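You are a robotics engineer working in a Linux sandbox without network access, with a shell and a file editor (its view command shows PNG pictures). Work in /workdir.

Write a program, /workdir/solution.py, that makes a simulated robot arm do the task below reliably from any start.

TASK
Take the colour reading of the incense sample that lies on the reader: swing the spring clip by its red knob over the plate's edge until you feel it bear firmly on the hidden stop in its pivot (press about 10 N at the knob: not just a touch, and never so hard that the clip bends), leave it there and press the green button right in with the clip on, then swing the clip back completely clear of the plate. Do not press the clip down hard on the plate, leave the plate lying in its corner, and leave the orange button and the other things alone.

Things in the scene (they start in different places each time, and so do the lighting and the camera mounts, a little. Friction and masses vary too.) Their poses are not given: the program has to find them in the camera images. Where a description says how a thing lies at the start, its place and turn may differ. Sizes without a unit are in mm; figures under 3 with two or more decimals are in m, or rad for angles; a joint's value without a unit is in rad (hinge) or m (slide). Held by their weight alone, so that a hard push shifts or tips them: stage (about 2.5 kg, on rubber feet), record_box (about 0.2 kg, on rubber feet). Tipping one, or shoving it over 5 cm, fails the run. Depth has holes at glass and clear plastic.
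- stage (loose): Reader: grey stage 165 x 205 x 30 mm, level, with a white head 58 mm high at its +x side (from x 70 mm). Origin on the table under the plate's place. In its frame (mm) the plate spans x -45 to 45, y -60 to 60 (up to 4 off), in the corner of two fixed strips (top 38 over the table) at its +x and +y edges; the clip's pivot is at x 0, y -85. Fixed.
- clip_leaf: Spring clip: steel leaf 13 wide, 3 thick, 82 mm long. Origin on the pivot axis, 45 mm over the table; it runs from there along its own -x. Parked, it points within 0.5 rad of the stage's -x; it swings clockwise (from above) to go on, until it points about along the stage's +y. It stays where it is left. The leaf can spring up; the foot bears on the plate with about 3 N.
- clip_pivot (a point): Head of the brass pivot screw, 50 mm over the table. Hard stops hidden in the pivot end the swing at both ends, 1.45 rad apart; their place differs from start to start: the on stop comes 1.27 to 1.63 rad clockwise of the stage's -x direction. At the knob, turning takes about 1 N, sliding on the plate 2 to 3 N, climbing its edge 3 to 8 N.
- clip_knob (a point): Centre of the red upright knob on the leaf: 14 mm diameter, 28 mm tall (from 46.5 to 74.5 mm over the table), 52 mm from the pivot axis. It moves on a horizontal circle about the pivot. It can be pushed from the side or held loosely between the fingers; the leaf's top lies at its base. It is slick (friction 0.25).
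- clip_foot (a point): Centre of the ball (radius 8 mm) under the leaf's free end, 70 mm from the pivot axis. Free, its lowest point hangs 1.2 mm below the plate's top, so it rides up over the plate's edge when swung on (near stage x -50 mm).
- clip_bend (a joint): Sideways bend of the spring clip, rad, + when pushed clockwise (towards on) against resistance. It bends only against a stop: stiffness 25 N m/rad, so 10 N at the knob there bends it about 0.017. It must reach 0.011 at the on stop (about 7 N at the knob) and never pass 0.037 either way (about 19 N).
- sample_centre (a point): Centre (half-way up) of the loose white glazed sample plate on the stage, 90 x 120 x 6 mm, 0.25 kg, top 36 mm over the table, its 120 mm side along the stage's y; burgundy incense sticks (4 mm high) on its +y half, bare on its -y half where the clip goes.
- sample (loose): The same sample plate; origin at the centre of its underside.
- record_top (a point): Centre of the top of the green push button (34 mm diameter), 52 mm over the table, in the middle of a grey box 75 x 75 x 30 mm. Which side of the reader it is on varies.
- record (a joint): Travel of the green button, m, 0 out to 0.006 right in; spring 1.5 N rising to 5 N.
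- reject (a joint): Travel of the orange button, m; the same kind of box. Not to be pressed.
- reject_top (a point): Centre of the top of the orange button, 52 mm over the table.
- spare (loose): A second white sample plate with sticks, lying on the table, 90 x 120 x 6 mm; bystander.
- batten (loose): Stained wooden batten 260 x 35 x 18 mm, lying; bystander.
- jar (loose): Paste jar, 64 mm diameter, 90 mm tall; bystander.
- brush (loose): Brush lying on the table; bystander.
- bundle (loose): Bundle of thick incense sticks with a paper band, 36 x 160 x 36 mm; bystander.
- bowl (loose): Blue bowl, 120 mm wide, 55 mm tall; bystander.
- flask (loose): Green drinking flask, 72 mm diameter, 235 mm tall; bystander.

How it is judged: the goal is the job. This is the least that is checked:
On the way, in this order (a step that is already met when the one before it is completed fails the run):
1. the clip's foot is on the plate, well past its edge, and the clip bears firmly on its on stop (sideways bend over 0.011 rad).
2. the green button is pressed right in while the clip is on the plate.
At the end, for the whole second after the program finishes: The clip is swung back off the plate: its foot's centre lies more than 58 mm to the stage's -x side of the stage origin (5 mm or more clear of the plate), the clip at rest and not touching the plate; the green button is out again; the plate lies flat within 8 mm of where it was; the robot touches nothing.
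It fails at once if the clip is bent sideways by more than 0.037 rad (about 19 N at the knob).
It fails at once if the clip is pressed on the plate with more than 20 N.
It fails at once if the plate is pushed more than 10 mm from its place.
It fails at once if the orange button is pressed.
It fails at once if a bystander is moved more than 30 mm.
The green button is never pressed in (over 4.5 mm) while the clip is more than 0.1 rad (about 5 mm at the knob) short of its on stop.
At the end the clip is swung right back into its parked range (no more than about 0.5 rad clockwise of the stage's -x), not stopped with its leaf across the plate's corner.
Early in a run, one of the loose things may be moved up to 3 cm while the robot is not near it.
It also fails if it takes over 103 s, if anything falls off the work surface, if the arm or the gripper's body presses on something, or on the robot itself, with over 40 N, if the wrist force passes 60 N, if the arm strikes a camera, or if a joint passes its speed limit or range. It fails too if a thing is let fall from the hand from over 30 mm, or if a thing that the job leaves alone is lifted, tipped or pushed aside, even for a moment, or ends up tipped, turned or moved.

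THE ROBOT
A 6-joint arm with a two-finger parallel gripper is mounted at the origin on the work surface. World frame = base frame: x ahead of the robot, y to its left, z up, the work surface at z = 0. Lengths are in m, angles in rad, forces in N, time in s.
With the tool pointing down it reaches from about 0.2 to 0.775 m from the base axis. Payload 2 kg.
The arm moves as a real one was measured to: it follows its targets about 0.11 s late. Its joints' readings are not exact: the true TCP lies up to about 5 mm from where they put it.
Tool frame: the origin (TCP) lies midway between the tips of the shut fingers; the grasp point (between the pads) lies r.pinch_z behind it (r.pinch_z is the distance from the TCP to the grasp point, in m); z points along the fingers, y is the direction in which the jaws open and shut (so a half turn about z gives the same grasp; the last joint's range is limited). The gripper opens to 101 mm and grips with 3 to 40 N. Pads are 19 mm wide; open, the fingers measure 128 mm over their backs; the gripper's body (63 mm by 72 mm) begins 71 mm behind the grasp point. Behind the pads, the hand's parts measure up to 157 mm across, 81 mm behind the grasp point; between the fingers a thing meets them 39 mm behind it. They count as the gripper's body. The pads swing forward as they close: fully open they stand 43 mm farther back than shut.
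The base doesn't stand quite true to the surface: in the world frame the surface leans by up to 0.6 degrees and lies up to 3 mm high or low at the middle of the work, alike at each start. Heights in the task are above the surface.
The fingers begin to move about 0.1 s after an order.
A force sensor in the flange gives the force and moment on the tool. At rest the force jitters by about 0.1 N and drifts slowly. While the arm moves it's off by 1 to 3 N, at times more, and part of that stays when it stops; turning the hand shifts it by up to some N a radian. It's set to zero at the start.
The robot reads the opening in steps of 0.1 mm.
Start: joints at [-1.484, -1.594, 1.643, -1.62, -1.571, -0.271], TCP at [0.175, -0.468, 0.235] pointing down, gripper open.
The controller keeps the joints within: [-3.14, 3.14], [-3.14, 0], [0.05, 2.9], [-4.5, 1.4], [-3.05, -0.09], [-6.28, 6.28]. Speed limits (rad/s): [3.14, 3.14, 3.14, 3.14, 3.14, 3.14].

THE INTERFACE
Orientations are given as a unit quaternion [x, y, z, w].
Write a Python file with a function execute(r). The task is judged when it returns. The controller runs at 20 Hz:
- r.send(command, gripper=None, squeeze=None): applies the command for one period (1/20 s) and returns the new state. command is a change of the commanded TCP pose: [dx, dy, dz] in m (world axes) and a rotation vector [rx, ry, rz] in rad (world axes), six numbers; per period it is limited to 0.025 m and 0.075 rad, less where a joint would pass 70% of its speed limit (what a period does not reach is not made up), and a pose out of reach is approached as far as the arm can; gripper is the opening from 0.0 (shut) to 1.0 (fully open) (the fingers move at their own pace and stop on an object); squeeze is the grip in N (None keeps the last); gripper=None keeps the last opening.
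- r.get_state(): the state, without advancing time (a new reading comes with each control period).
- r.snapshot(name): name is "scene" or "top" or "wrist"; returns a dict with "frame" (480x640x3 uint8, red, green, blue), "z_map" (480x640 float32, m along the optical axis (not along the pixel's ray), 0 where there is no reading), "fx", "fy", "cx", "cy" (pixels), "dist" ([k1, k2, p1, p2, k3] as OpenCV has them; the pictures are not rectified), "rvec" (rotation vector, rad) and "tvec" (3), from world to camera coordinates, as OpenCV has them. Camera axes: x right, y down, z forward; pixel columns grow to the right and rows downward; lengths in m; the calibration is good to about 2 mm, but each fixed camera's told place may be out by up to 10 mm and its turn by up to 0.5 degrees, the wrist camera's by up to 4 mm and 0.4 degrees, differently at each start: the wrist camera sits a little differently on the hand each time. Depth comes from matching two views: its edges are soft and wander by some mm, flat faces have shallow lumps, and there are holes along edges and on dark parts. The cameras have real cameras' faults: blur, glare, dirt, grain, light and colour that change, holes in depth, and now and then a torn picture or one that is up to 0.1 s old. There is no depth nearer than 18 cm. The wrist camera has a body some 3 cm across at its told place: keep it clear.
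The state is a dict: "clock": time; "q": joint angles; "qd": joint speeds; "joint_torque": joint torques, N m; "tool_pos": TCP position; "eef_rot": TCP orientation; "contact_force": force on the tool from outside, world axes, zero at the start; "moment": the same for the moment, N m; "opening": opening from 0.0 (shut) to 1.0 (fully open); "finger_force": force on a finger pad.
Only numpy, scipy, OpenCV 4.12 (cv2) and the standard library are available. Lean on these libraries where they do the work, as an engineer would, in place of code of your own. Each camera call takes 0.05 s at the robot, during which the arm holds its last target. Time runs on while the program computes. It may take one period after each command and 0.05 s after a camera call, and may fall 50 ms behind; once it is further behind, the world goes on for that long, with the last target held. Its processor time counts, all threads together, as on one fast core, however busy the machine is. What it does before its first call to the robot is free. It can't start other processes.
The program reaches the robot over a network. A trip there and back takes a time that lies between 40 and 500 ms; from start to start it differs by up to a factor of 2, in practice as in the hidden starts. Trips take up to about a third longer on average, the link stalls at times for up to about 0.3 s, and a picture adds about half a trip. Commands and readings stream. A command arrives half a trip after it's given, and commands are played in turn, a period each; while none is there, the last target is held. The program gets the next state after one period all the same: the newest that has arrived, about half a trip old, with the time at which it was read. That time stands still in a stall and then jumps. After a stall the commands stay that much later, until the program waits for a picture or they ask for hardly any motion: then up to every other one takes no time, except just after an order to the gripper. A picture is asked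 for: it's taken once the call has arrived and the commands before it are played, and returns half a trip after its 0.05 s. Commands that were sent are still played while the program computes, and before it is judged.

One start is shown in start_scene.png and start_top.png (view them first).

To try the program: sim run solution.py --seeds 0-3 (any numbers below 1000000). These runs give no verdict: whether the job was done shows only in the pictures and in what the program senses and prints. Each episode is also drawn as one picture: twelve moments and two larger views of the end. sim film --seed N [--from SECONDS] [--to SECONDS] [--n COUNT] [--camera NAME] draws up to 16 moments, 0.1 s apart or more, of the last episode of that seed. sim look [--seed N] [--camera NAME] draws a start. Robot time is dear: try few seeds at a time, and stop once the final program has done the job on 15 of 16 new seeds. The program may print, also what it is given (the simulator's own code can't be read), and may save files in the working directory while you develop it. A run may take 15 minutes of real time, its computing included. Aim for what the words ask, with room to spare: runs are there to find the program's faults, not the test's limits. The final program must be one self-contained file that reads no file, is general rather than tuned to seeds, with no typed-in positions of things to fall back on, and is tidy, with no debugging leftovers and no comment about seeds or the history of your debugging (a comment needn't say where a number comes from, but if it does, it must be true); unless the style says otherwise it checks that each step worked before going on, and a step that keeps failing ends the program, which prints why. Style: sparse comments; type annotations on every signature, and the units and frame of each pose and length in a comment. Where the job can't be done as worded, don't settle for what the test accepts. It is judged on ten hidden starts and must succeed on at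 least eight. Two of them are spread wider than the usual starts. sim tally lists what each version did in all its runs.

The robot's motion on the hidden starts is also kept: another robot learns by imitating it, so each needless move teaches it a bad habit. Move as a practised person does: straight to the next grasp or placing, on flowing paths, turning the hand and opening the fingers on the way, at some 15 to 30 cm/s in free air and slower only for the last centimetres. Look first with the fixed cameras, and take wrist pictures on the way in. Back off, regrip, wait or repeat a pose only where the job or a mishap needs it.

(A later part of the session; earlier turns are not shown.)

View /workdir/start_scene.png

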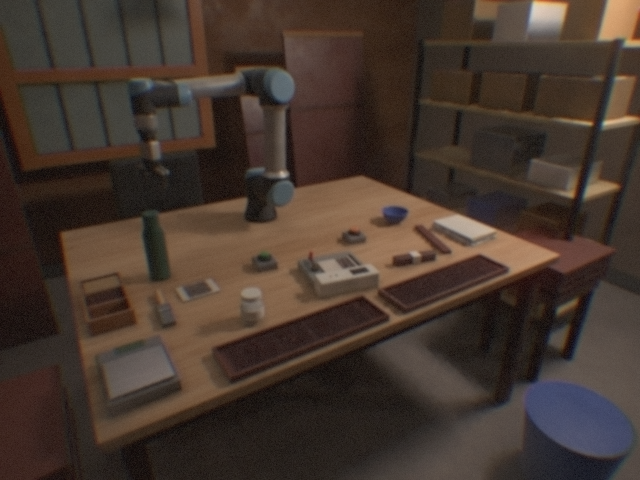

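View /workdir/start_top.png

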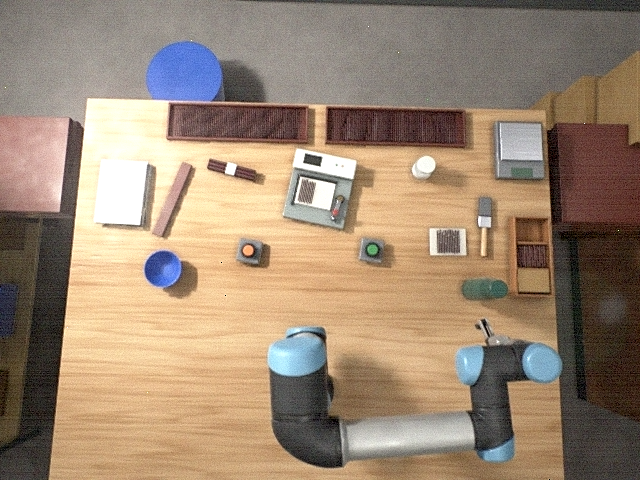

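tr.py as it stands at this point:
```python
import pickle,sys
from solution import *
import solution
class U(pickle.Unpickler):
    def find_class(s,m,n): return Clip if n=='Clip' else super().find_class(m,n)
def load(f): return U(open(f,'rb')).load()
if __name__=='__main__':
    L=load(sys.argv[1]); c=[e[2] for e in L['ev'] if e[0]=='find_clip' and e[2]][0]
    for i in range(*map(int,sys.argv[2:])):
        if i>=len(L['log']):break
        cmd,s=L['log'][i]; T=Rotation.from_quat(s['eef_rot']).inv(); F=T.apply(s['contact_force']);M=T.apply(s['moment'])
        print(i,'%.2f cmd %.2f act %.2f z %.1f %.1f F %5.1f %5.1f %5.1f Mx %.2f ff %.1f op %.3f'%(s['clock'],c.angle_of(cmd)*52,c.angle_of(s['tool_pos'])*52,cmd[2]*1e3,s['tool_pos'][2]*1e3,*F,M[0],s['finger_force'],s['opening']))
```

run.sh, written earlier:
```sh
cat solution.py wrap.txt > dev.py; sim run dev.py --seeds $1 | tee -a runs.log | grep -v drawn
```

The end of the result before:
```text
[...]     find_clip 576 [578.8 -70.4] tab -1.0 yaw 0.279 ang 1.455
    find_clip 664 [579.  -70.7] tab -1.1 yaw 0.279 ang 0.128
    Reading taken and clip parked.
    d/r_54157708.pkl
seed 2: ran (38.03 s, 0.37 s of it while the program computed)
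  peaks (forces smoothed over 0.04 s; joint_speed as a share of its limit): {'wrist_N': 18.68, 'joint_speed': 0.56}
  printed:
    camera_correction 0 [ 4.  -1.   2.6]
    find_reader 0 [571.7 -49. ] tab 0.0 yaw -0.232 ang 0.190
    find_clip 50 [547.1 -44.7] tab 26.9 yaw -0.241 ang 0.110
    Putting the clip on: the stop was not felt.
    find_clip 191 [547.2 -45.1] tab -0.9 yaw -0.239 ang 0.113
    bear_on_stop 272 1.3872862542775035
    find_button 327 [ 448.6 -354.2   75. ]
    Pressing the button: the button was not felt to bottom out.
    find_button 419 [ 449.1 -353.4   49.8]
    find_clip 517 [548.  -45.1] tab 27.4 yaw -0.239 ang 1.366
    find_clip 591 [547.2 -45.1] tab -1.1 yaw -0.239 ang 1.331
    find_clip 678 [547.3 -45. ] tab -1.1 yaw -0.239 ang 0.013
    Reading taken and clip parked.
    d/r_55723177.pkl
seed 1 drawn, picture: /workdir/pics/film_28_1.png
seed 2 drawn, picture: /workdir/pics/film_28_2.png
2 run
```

```bash
cd /workdir; cat solution.py
```

```bash
cd /workdir; md5sum solution.py; sh run.sh 100-107 > a.txt; grep -vE "find_|d/r_|camera_corr|bear_on|printed" a.txt; grep None a.txt; python3 audit.py 100 107
```

```text
"""Swing the reader's clip onto its stop, press the green button, swing the clip back.

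Units are m, rad, N and s. Points are in the world frame unless a comment names another.
A pose is the TCP's [x, y, z, yaw] in the world frame, tool pointing down, where yaw is
the heading of the tool's x axis (the wrist camera's side).
A clip angle is measured clockwise from the stage's -x.
"""
from __future__ import annotations

from dataclasses import dataclass
from typing import Any, Callable, Iterable, TypeVar

import cv2
import numpy as np
from scipy.interpolate import BSpline
from scipy.ndimage import map_coordinates
from scipy.spatial.distance import cdist
from scipy.spatial.transform import Rotation

Array = np.ndarray
Found = TypeVar("Found")

# Heights over the table, m.
STAGE_TOP = 0.030
PLATE_TOP = 0.036
HEAD_TOP = 0.058
PIVOT_TOP = 0.050
KNOB_BASE = 0.0465
KNOB_TOP = 0.0745
BUTTON_TOP = 0.052
SWING_HEIGHT = 0.057
CLIP_VIEW_HEIGHT = 0.160
BUTTON_VIEW_HEIGHT = 0.130

PIVOT_ON_STAGE = np.array([0.0, -0.085])  # m, stage frame
KNOB_ARM = 0.052  # m from the pivot axis
KNOB_DIAMETER = 0.014  # m
SCREW_DIAMETER = 0.015  # m
BUTTON_DIAMETER = 0.034  # m
BUTTON_TRAVEL = 0.006  # m, world -z
ON_STOP_RANGE = (1.27, 1.63)  # clip angles, rad
STOP_SPAN = 1.45  # rad
PARKED_LIMIT = 0.38  # clip angle up to which the leaf clears the plate's corner, rad

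FULL_OPENING = 0.101  # m along tool y
PLAY = 0.005  # m between the knob and each pad, along tool y
KNOB_OPENING = (KNOB_DIAMETER + 2 * PLAY) / FULL_OPENING
# Spheres round the fingers, knuckles, camera and wrist: [ahead, left, up, radius], m from
# the TCP, with "ahead" along the pose's yaw.
HAND_SPHERES = np.array([
    [0.0, 0.0, 0.03, 0.04], [0.0, 0.04, 0.10, 0.04], [0.0, -0.04, 0.10, 0.04],
    [0.093, 0.023, 0.174, 0.04], [0.0, 0.0, 0.18, 0.05]])

PERIOD = 0.05  # s
TRAVEL_SPEED = 0.28  # m/s
APPROACH_SPEED = 0.15  # m/s
SWING_SPEED = 0.07  # m/s
TURN_RATE = 1.3  # rad/s
RAMP_TIME = 0.4  # s
FEELING_SPEED = 0.016  # m/s
CREEP_SPEED = 0.0015  # m/s
ATTEMPTS = 3

STOP_FORCE = 10.0  # N at the knob
STOP_STIFFNESS = 3000.0  # N/m of clip and hand together, at the knob
BUTTON_FORCE = 8.0  # N, well over the spring's force when right in
BUTTON_STIFFNESS = 6000.0  # N/m, sets how far a command may run ahead of the hand
COLLISION_FORCE = 12.0  # N


class Failure(Exception):
    """The job cannot go on."""


class Mishap(Failure):
    """A step went wrong but may be tried again."""


def heading(yaw: float) -> Array:
    return np.array([np.cos(yaw), np.sin(yaw)])


def turn(yaw: float) -> Array:
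    return np.column_stack([heading(yaw), heading(yaw + np.pi / 2)])


def shifted(pose: Array, ahead: float = 0.0, up: float = 0.0) -> Array:
    """The pose moved along its own yaw and along world z, m."""
    return pose + np.r_[ahead * heading(pose[3]), up, 0.0]


@dataclass
class Clip:
    pivot: Array  # world xy, m
    table: float  # world z of the table under the reader, m
    stage_yaw: float  # world heading of the stage's +x, rad
    angle: float  # clip angle, rad

    def pose(self, angle: float, lead: float = 0.0, height: float = SWING_HEIGHT) -> Array:
        """Pose astride the knob: `lead` m clockwise of it, `height` m over the table."""
        yaw = self.stage_yaw - angle
        return np.r_[self.pivot + turn(yaw) @ [-KNOB_ARM, lead], self.table + height, yaw]

    def angle_of(self, point: Array) -> float:
        x, y = (point[:2] - self.pivot) @ turn(self.stage_yaw)
        return float(np.arctan2(y, -x))


@dataclass
class Blob:
    pixels: Array  # rows of [column, row]
    point: Array  # median of its depth points, world, m
    area: float  # m^2, facing the camera


class View:
    """A picture from the top or the wrist camera; neither has lens distortion."""

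    def __init__(self, shot: dict[str, Any], correction: Array | float = 0.0) -> None:
        self.rgb = cv2.medianBlur(shot["frame"], 3).astype(np.float32)
        self.depth = shot["z_map"]  # m along the optical axis
        rotation = Rotation.from_rotvec(shot["rvec"]).as_matrix()
        self.eye = correction - np.asarray(shot["tvec"]) @ rotation  # world, m
        self.projection = np.array([[shot["fx"], 0, shot["cx"]],
                                    [0, shot["fy"], shot["cy"]], [0, 0, 1]]) @ rotation
        v, u = np.indices(self.depth.shape)
        self.rays = np.dstack([u, v, np.ones_like(u)]) @ np.linalg.inv(self.projection).T
        self.points = self.eye + self.rays * self.depth[..., None]  # world, m
        self.points[self.depth <= 0] = np.nan

    def project(self, points: Array) -> Array:
        image = (points - self.eye) @ self.projection.T
        return image[..., :2] / image[..., 2:]

    def on_level(self, pixels: Array, z: float) -> Array:
        """World xy (m) at which the pixels' rays reach world height z (m)."""
        rays = self.rays[pixels[:, 1], pixels[:, 0]]
        return self.eye[:2] + rays[:, :2] * (z - self.eye[2]) / rays[:, 2:]

    def sample(self, image: Array, xy: Array, z: float) -> Array:
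        """The image at a grid of world xy on the level z (m); NaN outside the picture."""
        pixels = self.project(np.dstack([xy, np.full(xy.shape[:2], z)])).astype(np.float32)
        return cv2.remap(image, pixels, None, cv2.INTER_LINEAR, borderValue=np.nan)

    def disc_centre(self, score: Array, near: Array, diameter: float, levels: list[float]) -> Array:
        """World xy (m) of the upright axis whose discs at world heights `levels` score most."""
        step, half = 0.0004, 100  # m, cells
        xy = near[:2] + np.moveaxis(np.mgrid[-half:half + 1, -half:half + 1], 0, -1) * step
        size = 2 * round(diameter / step / 2) + 1
        disc = cv2.getStructuringElement(cv2.MORPH_ELLIPSE, (size, size)).astype(np.float32)
        flat = sum(np.nan_to_num(self.sample(score, xy, z)) for z in levels)
        response = cv2.filter2D(np.maximum(flat, 0), -1, disc, borderType=cv2.BORDER_CONSTANT)
        response[np.linalg.norm(xy - near[:2], axis=-1) > 0.012] = 0
        return xy[response >= 0.97 * response.max()].mean(axis=0)

    def excess(self, channel: int) -> Array:
        """Share by which one colour channel exceeds both others."""
        own = self.rgb[..., channel]
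        others = np.maximum(self.rgb[..., channel - 1], self.rgb[..., channel - 2])
        return (own - others) / (own + 10)

    def balance(self, grey: Array) -> None:
        """Remove the light's colour cast, given a mask of mostly grey or white pixels."""
        if grey.any():
            pixels = self.rgb[grey][::10] + 1
            self.rgb /= np.median(pixels / pixels.mean(axis=1, keepdims=True), axis=0)

    def blobs(self, mask: Array) -> list[Blob]:
        mask = cv2.morphologyEx(mask.astype(np.uint8), cv2.MORPH_OPEN, np.ones((3, 3)))
        mask = cv2.morphologyEx(mask, cv2.MORPH_CLOSE, np.ones((7, 7)))
        _, labels, stats, _ = cv2.connectedComponentsWithStats(mask)
        focal = np.sqrt(np.linalg.det(self.projection))
        found = []
        for label, (left, top, width, height, count) in enumerate(stats[1:], 1):
            v, u = np.nonzero(labels[top:top + height, left:left + width] == label)
            v, u = v + top, u + left
            valid = self.depth[v, u] > 0
            if valid.sum() >= 10:
                scale = np.median(self.depth[v, u][valid]) / focal
                point = np.median(self.points[v, u][valid], axis=0)
                found.append(Blob(np.c_[u, v], point, count * scale ** 2))
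        return found


def heights_over_table(top: View) -> Array:
    """Height (m) of each pixel over the fitted plane of the table."""
    points = top.points[::4, ::4].reshape(-1, 3)
    points = points[np.abs(points[:, 2]) < 0.04]
    design = np.c_[points[:, :2], np.ones(len(points))]
    plane = np.array([0.0, 0.0, np.median(points[:, 2])])
    for tolerance in (0.02, 0.012, 0.008):
        near = np.abs(design @ plane - points[:, 2]) < tolerance
        plane = np.linalg.lstsq(design[near], points[near, 2], rcond=None)[0]
    return top.points[..., 2] - top.points[..., :2] @ plane[:2] - plane[2]


def find_reader(top: View, heights: Array) -> Clip | None:
    """Match the reader's relief to a height map of the table."""
    corner, cell, shape = np.array([0.1, -0.6]), 0.0075, (120, 160)  # world xy and size, m
    cells = (top.points[..., :2] - corner) / cell
    inside = ((cells >= 0) & (cells < shape)).all(axis=-1)
    index = np.ravel_multi_index(cells[inside].astype(int).T, shape)
    total, count = (
        cv2.GaussianBlur(np.bincount(index, weights, np.prod(shape)).reshape(shape)
                         .astype(np.float32), (0, 0), 0.7)
        for weights in (np.clip(heights[inside], 0.0, 0.08), None))
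    relief = total / (count + 1e-6)
    half = 25
    grid = np.moveaxis(np.mgrid[-half:half + 1, -half:half + 1], 0, -1) * cell

    def match(yaw: float) -> tuple[float, float, tuple[int, int]]:
        x, y = np.moveaxis(grid @ turn(yaw), -1, 0)  # stage frame, m
        inset = np.minimum.reduce([x + 0.095, 0.125 - x, y + 0.115, 0.090 - y])
        model = (np.interp(inset, [-cell, cell], [0, 1])
                 * np.interp(x - 0.070, [-cell, cell], [STAGE_TOP, HEAD_TOP]))
        mask = (inset > -0.02).astype(np.float32)
        errors = cv2.matchTemplate(relief, model.astype(np.float32), cv2.TM_SQDIFF, mask=mask)
        error, _, place, _ = cv2.minMaxLoc(errors)
        return error / mask.sum(), yaw, place[::-1]

    _, yaw, _ = min(map(match, np.arange(-np.pi, np.pi, 0.15)))
    error, yaw, place = min(map(match, yaw + np.linspace(-0.1, 0.1, 11)))
    if error > 0.014 ** 2:
        return None
    origin = corner + (np.array(place) + half + 0.5) * cell
    return Clip(origin + turn(yaw) @ PIVOT_ON_STAGE, 0.0, yaw, PARKED_LIMIT / 2)


def green_buttons(view: View) -> list[Blob]:
    """Green blobs of the button's size, shape and height, the greenest first."""
    green = view.excess(1)
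    buttons = []
    for blob in (blob for level in (0.25, 0.14, 0.07) for blob in view.blobs(green > level)):
        if abs(blob.point[2] - BUTTON_TOP) < 0.03:
            outline = view.on_level(blob.pixels, blob.point[2]).astype(np.float32)
            sides = np.array(cv2.minAreaRect(outline)[1]) / BUTTON_DIAMETER
            if sides.min() > 0.6 and sides.max() < 1.45:
                buttons.append(blob)
    return sorted(buttons, key=lambda b: -np.median(green[b.pixels[:, 1], b.pixels[:, 0]]))


def find_obstacles(top: View, heights: Array, hand: Array) -> Array:
    """World points (m) on tall things, without the robot, whose TCP is at `hand`."""
    heights = cv2.medianBlur(np.nan_to_num(heights).astype(np.float32), 3)
    arm = cv2.dilate((heights > 0.28).astype(np.uint8), np.ones((15, 15))) > 0
    points = top.points[(heights > 0.11) & ~arm]
    return points[(np.linalg.norm(points[:, :2], axis=1) > 0.25)
                  & (np.linalg.norm(points[:, :2] - hand[:2], axis=1) > 0.08)]


def camera_correction(view: View, state: dict[str, Any]) -> Array | None:
    """Error of the wrist camera's told place (tool frame, m), from the open fingers' outline."""
    x, y, z = 0.0095, FULL_OPENING / 2, -0.043  # a pad's tip corner, tool frame, m
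    edges = [([x, y + 0.003, z], [x, y + 0.010, z], [0, 0, 1]),
             ([x, y, z], [-x, y, z], [0, -0.6, 0]),
             ([-x, y, z], [-x, y, z - 0.02], [0, -0.6, 0])]
    outline = np.vstack([np.linspace(a, b, 8) for a, b, _ in edges])
    outward = 0.0008 * np.repeat([normal for _, _, normal in edges], 8, axis=0)
    outline, outward = (np.vstack([side, side * [1, -1, 1]]) for side in (outline, outward))
    tool = Rotation.from_quat(state["eef_rot"]).as_matrix()
    brightness = np.log(cv2.GaussianBlur(view.rgb[..., 0], (0, 0), 1.0) + 30)

    def sample(points: Array) -> Array:
        pixels = view.project(points @ tool.T + state["tool_pos"])
        return map_coordinates(brightness, [pixels[..., 1], pixels[..., 0]], order=1)

    best = np.zeros(3)
    for step in (0.0008, 0.0002):
        trials = best + step * np.mgrid[-8:9, -8:9, -8:9].reshape(3, -1).T
        seen = outline - trials[:, None]
        contrast = np.tanh(2 * (sample(seen + outward) - sample(seen - outward))).mean(axis=1)
        best = trials[contrast.argmax()]
    return best if contrast.max() > 0.25 else None


def plate_yaw(view: View, clip: Clip) -> float:
    """The stage's world yaw (rad), refined by the edges of the plate, sticks and strips."""
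    grid = np.moveaxis(np.mgrid[-0.055:0.06:0.0007, -0.005:0.075:0.0007], 0, -1)  # stage frame, m
    yaw = clip.stage_yaw
    for window in (0.4, 0.2, 0.2):
        xy = clip.pivot + (grid - PIVOT_ON_STAGE) @ turn(yaw).T
        flat = view.sample(view.rgb[..., 1], xy, clip.table + PLATE_TOP)
        along_x, along_y = np.gradient(cv2.GaussianBlur(flat, (0, 0), 1.5))
        skew = (np.arctan2(along_y, along_x) + np.pi / 4) % (np.pi / 2) - np.pi / 4
        near = np.abs(skew) < window
        if near.any():
            yaw += np.average(skew[near], weights=(along_x ** 2 + along_y ** 2)[near] + 1e-9)
    return float(yaw)


def find_clip(view: View, guess: Clip) -> Clip | None:
    """Find the red knob and the brass screw, one knob arm apart, in a wrist picture."""
    view.balance(view.points[..., 2] > guess.table + STAGE_TOP / 2)
    red, green, blue = np.moveaxis(view.rgb, -1, 0)
    redness = view.excess(0)
    yellowness = (np.minimum(red, green) - blue) / (green + 10)
    raised = ~(view.points[..., 2] < guess.table + STAGE_TOP)
    screws = [blob for level in (0.2, 0.1) for blob in view.blobs((yellowness > level) & raised)
              if 0.6e-4 < blob.area < 8e-4 and np.linalg.norm(blob.point[:2] - guess.pivot) < 0.07]
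    knobs = [blob for level in (0.28, 0.15)
             for blob in view.blobs((redness > np.maximum(level, 2 * yellowness)) & raised)
             if 0.6e-4 < blob.area < 8e-4 and blob.point[2] > guess.table + KNOB_BASE]
    for screw in screws:
        bare_plate = screw.point[:2] + turn(guess.stage_yaw) @ [0.0, 0.055]  # world xy, m
        levels = view.points[np.linalg.norm(view.points[..., :2] - bare_plate, axis=-1) < 0.028, 2]
        if len(levels) < 200:
            continue
        table = float(np.median(levels[levels < np.percentile(levels, 30) + 0.003])) - PLATE_TOP
        if abs(screw.point[2] - table - PIVOT_TOP) > 0.007:
            continue
        pivot = view.disc_centre(yellowness, screw.point, SCREW_DIAMETER, [table + PIVOT_TOP])
        for knob in knobs:
            centre = view.disc_centre(redness, knob.point, KNOB_DIAMETER,
                                      [table + KNOB_BASE, table + KNOB_TOP])
            if abs(np.linalg.norm(centre - pivot) - KNOB_ARM) < 0.003:
                clip = Clip(pivot, table, guess.stage_yaw, guess.angle)
                if guess.angle < PARKED_LIMIT:  # otherwise the hand hides the plate
                    clip.stage_yaw = plate_yaw(view, clip)
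                clip.angle = clip.angle_of(centre)
                return clip
    return None


def find_button(view: View, guess: Array) -> Array | None:
    """Centre of the green button's top (world, m) in a wrist picture."""
    for blob in green_buttons(view):
        if np.linalg.norm(blob.point[:2] - guess[:2]) < 0.08:
            centre = view.disc_centre(view.excess(1), blob.point, BUTTON_DIAMETER, [blob.point[2]])
            return np.r_[centre, blob.point[2]]
    return None


def rounded(*poses: Array) -> Array:
    """A dense path from the first pose to the last that rounds the corners between."""
    degree = min(2, len(poses) - 1)
    knots = np.pad(np.linspace(0, 1, len(poses) - degree + 1), degree, mode="edge")
    return BSpline(knots, np.array(poses), degree)(np.linspace(0, 1, 121))


def clearance(path: Array, obstacles: Array) -> float:
    """Least gap (m) between the hand and columns standing under the obstacle points."""
    centres = np.vstack([pose[:3] + np.c_[HAND_SPHERES[:, :2] @ turn(pose[3]).T, HAND_SPHERES[:, 2]]
                         for pose in path[::5]])
    above = np.maximum(centres[:, 2:] - obstacles[:, 2], 0)
    gaps = np.hypot(cdist(centres[:, :2], obstacles[:, :2]), above).min(axis=1, initial=1.0)
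    return float((gaps - np.resize(HAND_SPHERES[:, 3], len(gaps))).min())


def first_clear(paths: Iterable[Array], gap_of: Callable[[Array], float]) -> Array:
    """The first path with ample room, or failing that the roomiest."""
    tried = []
    for path in paths:
        tried.append((gap_of(path), path))
        if tried[-1][0] > 0.045:
            break
    gap, path = max(tried, key=lambda entry: entry[0])
    if gap < -0.01:
        raise Failure("a tall thing stands in the hand's way")
    return path


class Arm:
    """Streams poses to the robot and remembers the last one commanded."""

    def __init__(self, robot: Any) -> None:
        self.robot = robot
        self.state = robot.get_state()
        self.pose = self.measured_pose(0.0)
        self.opening = self.state["opening"]
        self.camera_error = np.zeros(3)  # tool frame, m

    def measured_pose(self, near_yaw: float) -> Array:
        x, y = Rotation.from_quat(self.state["eef_rot"]).apply([1, 0, 0])[:2] @ turn(near_yaw)
        return np.r_[self.state["tool_pos"], near_yaw + np.arctan2(y, x)]

    def step(self, pose: Array) -> None:
        change = pose - self.pose
        self.state = self.robot.send([*change[:3], 0.0, 0.0, change[3]], self.opening, 40.0)
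        self.pose = pose

    def pad_push(self) -> float:
        """Total force (N) on the two pads, of which the robot reports the mean."""
        return 2 * self.state["finger_force"]

    def follow(self, path: Array, speed: float, end_speed: float = 0.0, guarded: bool = False,
               opening: float | None = None) -> None:
        """Run along a path of poses; speeds in m/s.

        The fingers go to `opening` once the hand is 35 mm from where it set off.
        """
        legs = np.diff(path, axis=0)
        times = np.r_[0, np.cumsum(np.maximum(np.linalg.norm(legs[:, :3], axis=1) / speed,
                                              np.abs(legs[:, 3]) / TURN_RATE))]
        rest = self.state["contact_force"][2]
        done = rate = 0.0
        while done < times[-1]:
            braking = np.sqrt((end_speed / speed) ** 2 + 2 * (times[-1] - done) / RAMP_TIME)
            rate = min(1.0, rate + PERIOD / RAMP_TIME, max(braking - PERIOD / RAMP_TIME, 0.05))
            done += rate * PERIOD
            if opening is not None and np.linalg.norm(self.pose[:3] - path[0, :3]) > 0.035:
                self.opening = opening
            self.step(np.array([np.interp(done, times, values) for values in path.T]))
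            force = max(self.state["contact_force"][2] - rest, self.pad_push())
            if guarded and force > COLLISION_FORCE:
                self.follow(rounded(self.pose, self.measured_pose(self.pose[3])), TRAVEL_SPEED)
                raise Mishap("the hand met an unexpected obstacle")

    def wrist_view(self) -> View:
        for _ in range(12):
            if np.linalg.norm(self.state["tool_pos"] - self.pose[:3]) < 0.003:
                break
            self.step(self.pose)
        shot = self.robot.snapshot("wrist")
        self.state = self.robot.get_state()
        if np.abs(self.state["qd"]).max() < 0.01:  # the controller may have cut commands short
            self.pose = self.measured_pose(self.pose[3])
        return View(shot, Rotation.from_quat(self.state["eef_rot"]).apply(self.camera_error))

    def look_for(self, name: str, find: Callable[[View], Found | None]) -> Found:
        """Find a thing with the wrist camera, widening the view if two pictures miss it."""
        for attempt in range(2 * ATTEMPTS):
            if attempt and attempt % 2 == 0:
                self.follow(rounded(self.pose, shifted(self.pose, 0.015, 0.05)), TRAVEL_SPEED)
            found = find(self.wrist_view())
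            if found is not None:
                return found
        raise Failure(f"the wrist camera cannot find the {name}")


def survey(arm: Arm) -> tuple[Clip, Array, Array]:
    """Rough clip, green button's top and obstacle points (world, m) from the top camera."""
    for _ in range(2 * ATTEMPTS):
        top = View(arm.robot.snapshot("top"))
        heights = heights_over_table(top)
        clip = find_reader(top, heights)
        if clip is None:
            continue
        origin = clip.pivot - turn(clip.stage_yaw) @ PIVOT_ON_STAGE
        top.balance(np.linalg.norm(top.points[..., :2] - origin, axis=-1) < 0.09)
        buttons = green_buttons(top)
        if buttons:
            button = np.r_[buttons[0].point[:2], BUTTON_TOP]
            return clip, button, find_obstacles(top, heights, arm.pose)
    raise Failure("the top camera cannot find the reader and the green button")


def calibrate(arm: Arm) -> None:
    for _ in range(ATTEMPTS):
        error = camera_correction(arm.wrist_view(), arm.state)
        if error is not None:
            arm.camera_error = error
            return
    print("The fingertips cannot be made out: using the wrist camera's told place.")


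def lift_off(pose: Array, free: Array) -> list[Array]:
    """Poses that lead from `pose` out of contact at `free` and straight up."""
    return [pose, shifted(free, up=0.001), shifted(free, up=0.025), shifted(free, up=0.08)]


def go_and_see_clip(arm: Arm, start: list[Array], guess: Clip, obstacles: Array) -> Clip:
    """Leave through the poses `start`, stop over the knob and locate the clip."""
    goal = guess.pose(guess.angle, height=CLIP_VIEW_HEIGHT)
    paths = (rounded(*start, shifted(0.7 * start[-1] + 0.3 * goal, up=arch), goal)
             for arch in (0.0, 0.04, 0.08, 0.14, 0.2))
    # The paths begin alike, so only what follows is compared.
    chosen = first_clear(paths, lambda path: clearance(path[len(path) // 6:], obstacles))
    arm.follow(chosen, TRAVEL_SPEED, opening=KNOB_OPENING)
    return arm.look_for("clip", lambda view: find_clip(view, guess))


def swing(arm: Arm, clip: Clip, angle: float, end_speed: float = 0.0) -> None:
    """Come down astride the knob and carry it round to a clip angle (rad)."""
    seat = clip.pose(clip.angle)
    arm.follow(rounded(arm.pose, shifted(seat, up=0.06), shifted(seat, up=0.03), seat),
               APPROACH_SPEED, FEELING_SPEED, guarded=True)
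    lead = PLAY * np.sign(angle - clip.angle)
    arc = [clip.pose(a, lead) for a in np.linspace(clip.angle, angle, 60)]
    arm.follow(np.array([seat, *arc]), SWING_SPEED, end_speed, guarded=True)


def bear_on_stop(arm: Arm, clip: Clip, angle: float) -> float:
    """Push on from a clip angle until the stop bears STOP_FORCE; returns the stop's angle (rad).

    The command runs ahead of the last reading only by the give that the missing force
    would take up, so a late reading cannot lead to an overload.
    """
    for _ in range(round(8.0 / PERIOD)):
        push = arm.pad_push()
        reached = clip.angle_of(arm.state["tool_pos"]) - np.arctan2(PLAY, KNOB_ARM)
        if push >= STOP_FORCE:
            stop = reached - push / STOP_STIFFNESS / KNOB_ARM
            if stop < ON_STOP_RANGE[0] - 0.12:
                raise Mishap("the clip jammed short of its stop")
            return float(stop)
        if reached > ON_STOP_RANGE[1] + 0.2:
            break
        give = (1.3 * STOP_FORCE - push) / STOP_STIFFNESS  # m at the knob
        room = (max(reached, ON_STOP_RANGE[0] - 0.03) - angle) * KNOB_ARM + give
        angle += np.clip(room, CREEP_SPEED * PERIOD, FEELING_SPEED * PERIOD) / KNOB_ARM
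        arm.step(clip.pose(angle, PLAY))
    raise Mishap("the stop was not felt")


def put_clip_on(arm: Arm, clip: Clip, obstacles: Array) -> Clip:
    start = [arm.pose]
    for _ in range(ATTEMPTS):
        clip = go_and_see_clip(arm, start, clip, obstacles)
        near_stop = max(ON_STOP_RANGE[0] - 0.06, clip.angle + 0.001)
        try:
            swing(arm, clip, near_stop, FEELING_SPEED)
            clip.angle = bear_on_stop(arm, clip, near_stop)
            return clip
        except Mishap as mishap:
            print(f"Putting the clip on: {mishap}.")
            start = lift_off(arm.pose, arm.pose)
    raise Failure("the clip could not be brought onto its stop")


def go_and_see_button(arm: Arm, start: list[Array], guess: Array, obstacles: Array) -> Array:
    """Go over the button, turning no more than tall things demand; returns its top (world, m)."""
    def route(yaw: float) -> Array:
        goal = shifted(np.r_[guess[:2], BUTTON_VIEW_HEIGHT, yaw], ahead=-0.02)
        return rounded(*start, 0.7 * start[-1] + 0.3 * goal, goal)

    def gap_of(path: Array) -> float:
        pressing = np.r_[guess, path[-1, 3]]
        return min(clearance(path, obstacles), clearance(pressing[None], obstacles))

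    paths = (route(arm.pose[3] + change) for change in sorted(0.3 * np.arange(-4, 9), key=abs))
    arm.follow(first_clear(paths, gap_of), TRAVEL_SPEED, opening=0.0)
    return arm.look_for("green button", lambda view: find_button(view, guess))


def push_button_in(arm: Arm, top: Array) -> None:
    """Press the button whose top is at `top` (world, m) until it bottoms out."""
    touching = np.r_[top, arm.pose[3]]
    arm.follow(rounded(arm.pose, shifted(touching, up=0.04), shifted(touching, up=0.004)),
               APPROACH_SPEED, FEELING_SPEED, guarded=True)
    for _ in range(round(5.0 / PERIOD)):
        push = arm.pad_push()
        z = arm.state["tool_pos"][2]
        if push >= BUTTON_FORCE:
            if z > top[2] + 0.002:
                raise Mishap("the button did not give")
            return
        if z < top[2] - BUTTON_TRAVEL - 0.01:
            break
        give = (1.8 * BUTTON_FORCE - push) / BUTTON_STIFFNESS  # m
        room = arm.pose[2] - min(z, top[2]) + give
        arm.step(shifted(arm.pose, up=-np.clip(room, CREEP_SPEED * PERIOD, FEELING_SPEED * PERIOD)))
    raise Mishap("the button was not felt to bottom out")


def press_button(arm: Arm, clip: Clip, button: Array, obstacles: Array) -> None:
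    free = clip.pose(clip.angle)
    for _ in range(ATTEMPTS):
        button = go_and_see_button(arm, lift_off(arm.pose, free), button, obstacles)
        try:
            push_button_in(arm, button)
            return
        except Mishap as mishap:
            print(f"Pressing the button: {mishap}.")
            free = arm.pose
    raise Failure("the green button could not be pressed right in")


def park_clip(arm: Arm, clip: Clip, obstacles: Array) -> None:
    """Swing the clip from its on stop back to just short of its off stop."""
    parked = max(clip.angle - STOP_SPAN + 0.06, 0.0)  # clip angle, rad
    clip = go_and_see_clip(arm, lift_off(arm.pose, arm.pose), clip, obstacles)
    for _ in range(ATTEMPTS):
        try:
            swing(arm, clip, parked)
            free = clip.pose(parked)
        except Mishap as mishap:
            print(f"Parking the clip: {mishap}.")
            free = arm.pose
        arm.follow(rounded(*lift_off(arm.pose, free)), TRAVEL_SPEED)
        clip = arm.look_for("clip", lambda view: find_clip(view, clip))
        if clip.angle < PARKED_LIMIT:
            return
    raise Failure("the clip could not be swung clear of the plate")


def execute(r: Any) -> None:
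    arm = Arm(r)
    try:
        calibrate(arm)
        clip, button, obstacles = survey(arm)
        clip = put_clip_on(arm, clip, obstacles)
        press_button(arm, clip, button, obstacles)
        park_clip(arm, clip, obstacles)
        print("Reading taken and clip parked.")
    except Failure as failure:
        print(f"Stopped: {failure}.")
        if arm.pose[2] < KNOB_TOP + 0.01:
            arm.follow(rounded(*lift_off(arm.pose, arm.pose)), APPROACH_SPEED)
```

```text
a2d90d66e55e381791816946e8a48018  solution.py
seed 100: ran (19.83 s, 0.47 s of it while the program computed)
  peaks (forces smoothed over 0.04 s; joint_speed as a share of its limit): {'wrist_N': 17.56, 'joint_speed': 0.45}
    Reading taken and clip parked.
seed 101: ran (21.57 s, 0.29 s of it while the program computed)
  peaks (forces smoothed over 0.04 s; joint_speed as a share of its limit): {'wrist_N': 20.97, 'joint_speed': 0.45}
    Reading taken and clip parked.
seed 102: ran (22.25 s, 0.37 s of it while the program computed)
  peaks (forces smoothed over 0.04 s; joint_speed as a share of its limit): {'wrist_N': 13.51, 'joint_speed': 0.46}
    Reading taken and clip parked.
seed 103: ran (21.19 s, 0.42 s of it while the program computed)
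  peaks (forces smoothed over 0.04 s; joint_speed as a share of its limit): {'wrist_N': 16.58, 'joint_speed': 0.45}
    Reading taken and clip parked.
seed 104: ran (17.89 s, 0.25 s of it while the program computed)
  peaks (forces smoothed over 0.04 s; joint_speed as a share of its limit): {'wrist_N': 15.65, 'joint_speed': 0.45}
    Reading taken and clip parked.
seed 105: ran (20.36 s, 0.39 s of it while the program computed)
  peaks (forces smoothed over 0.04 s; joint_speed as a share of its limit): {'wrist_N': 13.53, 'joint_speed': 0.45}
    Reading taken and clip parked.
seed 106: ran (18.98 s, 0.32 s of it while the program computed)
  peaks (forces smoothed over 0.04 s; joint_speed as a share of its limit): {'wrist_N': 15.2, 'joint_speed': 0.45}
    Reading taken and clip parked.
seed 107: ran (18.02 s, 0.33 s of it while the program computed)
  peaks (forces smoothed over 0.04 s; joint_speed as a share of its limit): {'wrist_N': 16.4, 'joint_speed': 0.45}
    Reading taken and clip parked.
8 run
100 ran (19.83 s pics 6 climb 3.3 stop 10.8 lift 0.0 | btn 16.4 N 5.8 mm | park 2.3 | felt-seen 0.009 end 0.15 | plate [ 0.  -0.5] gap 126
101 ran (21.57 s pics 6 climb 2.9 stop 11.4 lift 5.1 | btn 20.2 N 6.5 mm | park 2.4 | felt-seen 0.041 end 0.29 | plate [-0.5 -3. ] gap 138
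102 ran (22.25 s pics 6 climb 3.2 stop 10.9 lift 0.0 | btn 13.0 N 6.0 mm | park 2.5 | felt-seen 0.018 end 0.26 | plate [-1. -2.] gap 136
103 ran (21.19 s pics 6 climb 3.6 stop 11.8 lift 1.1 | btn 16.7 N 6.0 mm | park 2.7 | felt-seen 0.016 end 0.17 | plate [-0.5 -1. ] gap 45
104 ran (17.89 s pics 6 climb 3.0 stop 10.8 lift 0.0 | btn 14.9 N 6.1 mm | park 2.5 | felt-seen 0.017 end 0.14 | plate [-1.  -2.5] gap 124
105 ran (20.36 s pics 6 climb 3.0 stop 10.5 lift 0.0 | btn 13.3 N 5.8 mm | park 2.5 | felt-seen 0.010 end 0.11 | plate [-1.5 -2. ] gap 83
106 ran (18.98 s pics 6 climb 2.8 stop 10.5 lift 0.0 | btn 14.6 N 6.2 mm | park 2.4 | felt-seen 0.012 end 0.02 | plate [ 0.  -0.5] gap 57
107 ran (18.02 s pics 6 climb 3.0 stop 10.5 lift 0.0 | btn 15.1 N 6.4 mm | park 2.5 | felt-seen 0.009 end 0.00 | plate [-0.5 -2. ] gap 118
```

```bash
cd /workdir; f=$(grep -A12 "seed 101: ran" a.txt | grep -o "d/r_.*" | head -1); n=$(grep -A12 "seed 101: ran" a.txt | awk '/bear_on/{print $2;exit}'); python3 tr.py $f $n $((n+14))
python3 - <<'E'
s=open('solution.py').read()
s=s.replace('''    The command runs ahead of the last reading only by the give that the missing force
    would take up, so a late reading cannot lead to an overload.''','''    The command slows to a creep once it leads the last reading by the give that the missing
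    force would take up, so late readings add little force.''')
s=s.replace('''    def angle_of(self, point: Array) -> float:
''','''    def angle_of(self, point: Array) -> float:
        """Clip angle (rad) of a world point (m)."""
''').replace('''    def project(self, points: Array) -> Array:
''','''    def project(self, points: Array) -> Array:
        """Pixels [column, row] of world points (m)."""
''').replace('''near_yaw: float) -> Array:
''','''near_yaw: float) -> Array:
        """The pose last read (world, m and rad), its yaw within a half turn of `near_yaw`."""
''')
open('solution.py','w').write(s)
E
sh run.sh 108-115 > b.txt; grep -vE "find_|d/r_|camera_corr|bear_on|printed" b.txt; grep None b.txt; python3 audit.py 100 115 | tail -8
```

View /workdir/m.png

```text
176 9.74 cmd 95.55 act 94.81 z 53.5 53.2 F  -0.4   9.1  -5.6 Mx -3.49 ff 5.3 op 0.239
177 9.78 cmd 93.88 act 94.85 z 53.9 53.1 F  -0.0   9.4  -5.9 Mx -3.46 ff 5.2 op 0.239
178 9.83 cmd 91.35 act 94.91 z 55.0 53.1 F   0.2  10.2  -6.2 Mx -3.61 ff 5.4 op 0.239
179 9.89 cmd 87.97 act 95.00 z 58.6 53.2 F  -0.1  10.1  -6.2 Mx -3.64 ff 5.5 op 0.239
180 9.93 cmd 86.39 act 95.02 z 67.1 53.1 F   0.4  10.0  -6.5 Mx -3.73 ff 5.6 op 0.239
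181 9.99 cmd 86.39 act 95.10 z 77.6 53.1 F   0.7   9.9  -6.3 Mx -3.77 ff 5.7 op 0.239
182 10.04 cmd 86.39 act 95.16 z 89.9 53.1 F   0.6  10.0  -6.1 Mx -3.79 ff 5.7 op 0.239
183 10.08 cmd 86.39 act 95.16 z 103.9 53.1 F   0.5   9.7  -6.1 Mx -3.70 ff 5.6 op 0.239
184 10.13 cmd 85.26 act 94.87 z 117.4 53.2 F  -0.1   6.8  -3.7 Mx -2.82 ff 4.3 op 0.239
185 10.19 cmd 79.83 act 93.65 z 127.0 53.4 F   0.1   3.0   1.7 Mx -1.64 ff 2.5 op 0.239
186 10.23 cmd 67.94 act 92.20 z 131.3 54.0 F  -1.7  -1.4   2.1 Mx -0.43 ff 0.6 op 0.238
187 10.28 cmd 44.70 act 90.13 z 132.8 56.5 F  -1.9  -1.9   1.7 Mx -0.04 ff 0.0 op 0.238
188 10.33 cmd 11.37 act 87.87 z 132.8 61.7 F  -0.6  -0.8   2.5 Mx -0.11 ff 0.0 op 0.238
189 10.38 cmd -13.44 act 86.77 z 132.7 69.9 F  -0.6  -1.4   0.9 Mx -0.08 ff 0.0 op 0.238
seed 108: ran (18.37 s, 0.37 s of it while the program computed)
  peaks (forces smoothed over 0.04 s; joint_speed as a share of its limit): {'wrist_N': 15.06, 'joint_speed': 0.46}
    Reading taken and clip parked.
seed 109: ran (20.42 s, 0.29 s of it while the program computed)
  peaks (forces smoothed over 0.04 s; joint_speed as a share of its limit): {'wrist_N': 16.57, 'joint_speed': 0.45}
    Reading taken and clip parked.
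seed 110: ran (19.45 s, 0.31 s of it while the program computed)
  peaks (forces smoothed over 0.04 s; joint_speed as a share of its limit): {'wrist_N': 18.48, 'joint_speed': 0.45}
    Reading taken and clip parked.
seed 111: ran (18.75 s, 0.39 s of it while the program computed)
  peaks (forces smoothed over 0.04 s; joint_speed as a share of its limit): {'wrist_N': 15.24, 'joint_speed': 0.46}
    Reading taken and clip parked.
seed 112: ran (20.46 s, 0.26 s of it while the program computed)
  peaks (forces smoothed over 0.04 s; joint_speed as a share of its limit): {'wrist_N': 13.26, 'joint_speed': 0.45}
    Reading taken and clip parked.
seed 113: ran (18.42 s, 0.38 s of it while the program computed)
  peaks (forces smoothed over 0.04 s; joint_speed as a share of its limit): {'wrist_N': 15.61, 'joint_speed': 0.45}
    Reading taken and clip parked.
seed 114: ran (18.64 s, 0.36 s of it while the program computed)
  peaks (forces smoothed over 0.04 s; joint_speed as a share of its limit): {'wrist_N': 14.23, 'joint_speed': 0.46}
    Reading taken and clip parked.
seed 115: ran (19.52 s, 0.29 s of it while the program computed)
  peaks (forces smoothed over 0.04 s; joint_speed as a share of its limit): {'wrist_N': 16.92, 'joint_speed': 0.46}
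    Reading taken and clip parked.
8 run
108 ran (18.37 s pics 6 climb 3.2 stop 10.8 lift 0.0 | btn 14.2 N 5.6 mm | park 2.6 | felt-seen 0.008 end 0.07 | plate [-1.5 -3. ] gap 105
109 ran (20.42 s pics 6 climb 3.1 stop 11.2 lift 0.0 | btn 15.7 N 6.0 mm | park 2.3 | felt-seen 0.010 end 0.09 | plate [-0.5 -2. ] gap 105
110 ran (19.45 s pics 6 climb 1.5 stop 11.0 lift 0.0 | btn 17.3 N 6.2 mm | park 2.5 | felt-seen 0.006 end 0.01 | plate [-1. -3.] gap 77
111 ran (18.75 s pics 6 climb 3.1 stop 11.2 lift 0.0 | btn 14.5 N 5.9 mm | park 2.6 | felt-seen 0.015 end 0.00 | plate [-0.5 -1. ] gap 129
112 ran (20.46 s pics 6 climb 3.0 stop 11.0 lift 0.0 | btn 12.8 N 5.8 mm | park 2.4 | felt-seen 0.019 end 0.01 | plate [-1.5 -3. ] gap 94
113 ran (18.42 s pics 6 climb 2.8 stop 11.2 lift 0.0 | btn 15.2 N 5.9 mm | park 2.5 | felt-seen 0.018 end 0.02 | plate [-0.5 -1.5] gap 118
114 ran (18.64 s pics 6 climb 2.8 stop 11.1 lift 0.0 | btn 13.2 N 5.8 mm | park 2.5 | felt-seen 0.012 end 0.01 | plate [-1.  -2.5] gap 142
115 ran (19.52 s pics 6 climb 3.1 stop 11.0 lift 0.0 | btn 16.0 N 6.1 mm | park 2.6 | felt-seen -0.001 end 0.01 | plate [-1.5 -3. ] gap 141
```

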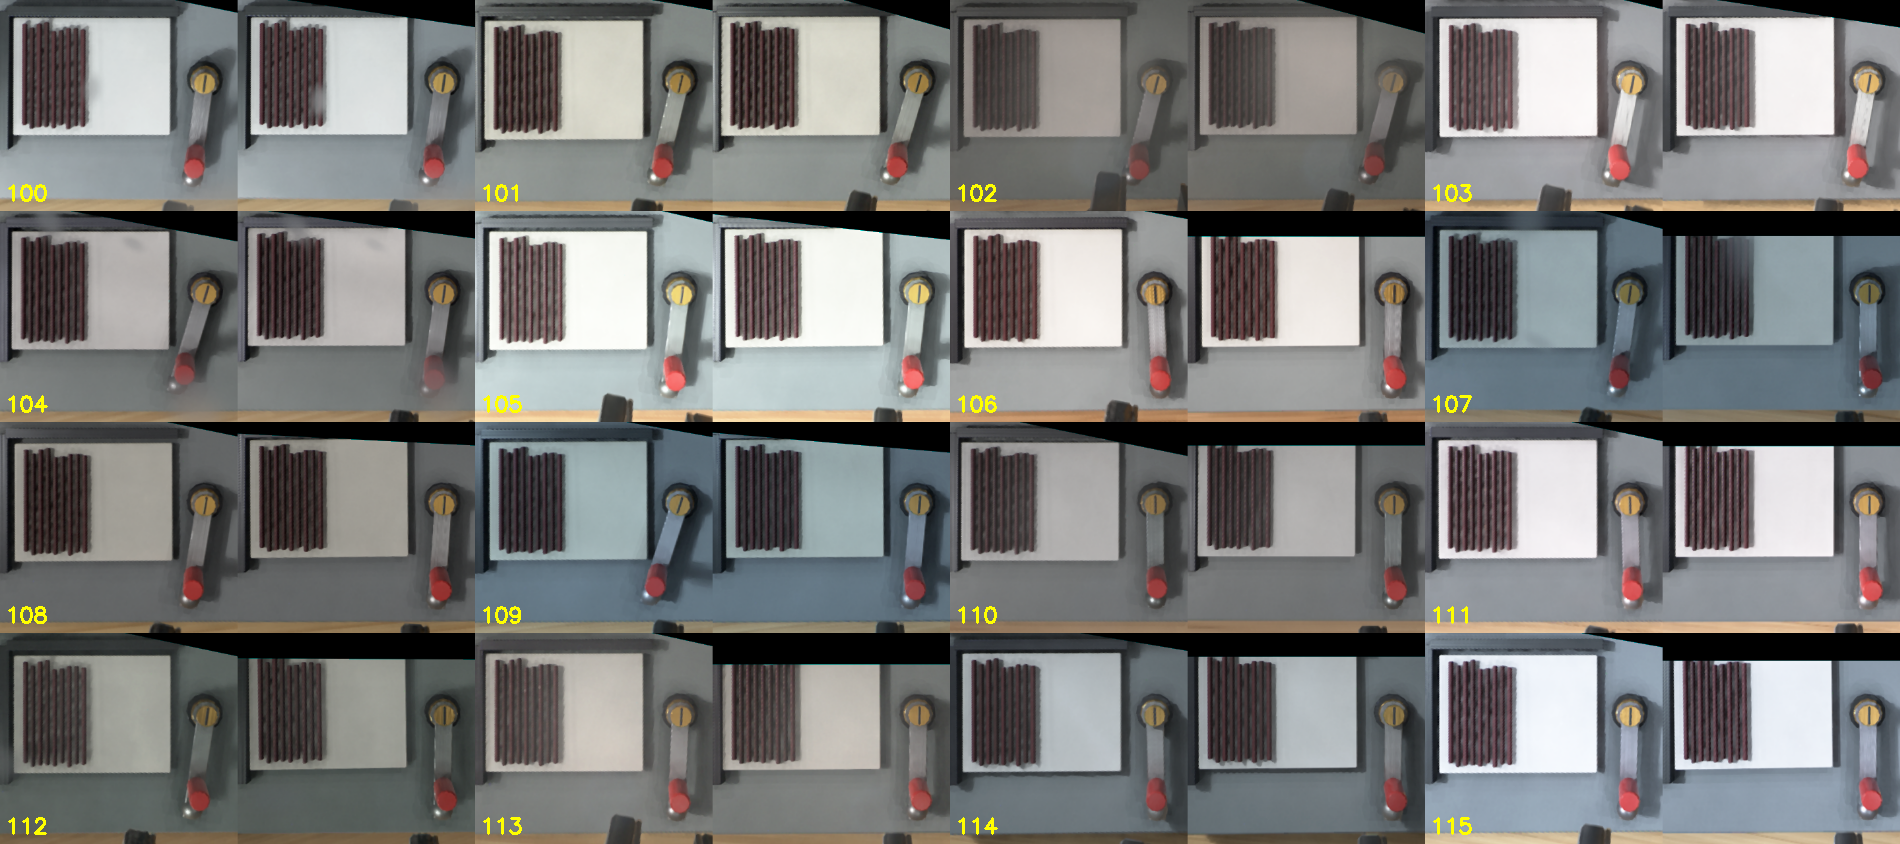

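```bash
cd /workdir; sim run solution.py --seeds 116; sim tally
```

```text
seed 116: ran (20.89 s, 0.33 s of it while the program computed)
  peaks (forces smoothed over 0.04 s; joint_speed as a share of its limit): {'wrist_N': 20.98, 'joint_speed': 0.45}
  printed:
    Reading taken and clip parked.
seed 116 drawn, picture: /workdir/pics/film_45_116.png
1 run
version 1, probe.py: 8 runs, on seeds 0-7; peak wrist force 0 N, highest fall 0 mm, largest shift of a thing to be left alone 0 mm
version 2, probe.py: 6 runs, on seeds 0-5; peak wrist force 2 N, highest fall 0 mm, largest shift of a thing to be left alone 0 mm
version 3, dev.py: 3 runs, on seeds 0-2; peak wrist force 9 N, highest fall 0 mm, largest shift of a thing to be left alone 2 mm
version 4, dev.py: 3 runs, on seeds 0-2; peak wrist force 23 N, highest fall 0 mm, largest shift of a thing to be left alone 2 mm
version 5, dev.py: 6 runs, on seeds 3-8; peak wrist force 18 N, highest fall 0 mm, largest shift of a thing to be left alone 4 mm
version 6, fault.py: 2 runs, on seeds 1-2; peak wrist force 19 N, highest fall 0 mm, largest shift of a thing to be left alone 2 mm
version 7, dev.py: 8 runs, on seeds 100-107; peak wrist force 21 N, highest fall 0 mm, largest shift of a thing to be left alone 3 mm
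version 8, dev.py: 8 runs, on seeds 108-115; peak wrist force 18 N, highest fall 0 mm, largest shift of a thing to be left alone 4 mm
version 9, solution.py as it stands: 1 runs, on seeds 116; peak wrist force 21 N, highest fall 0 mm, largest shift of a thing to be left alone 2 mm
```

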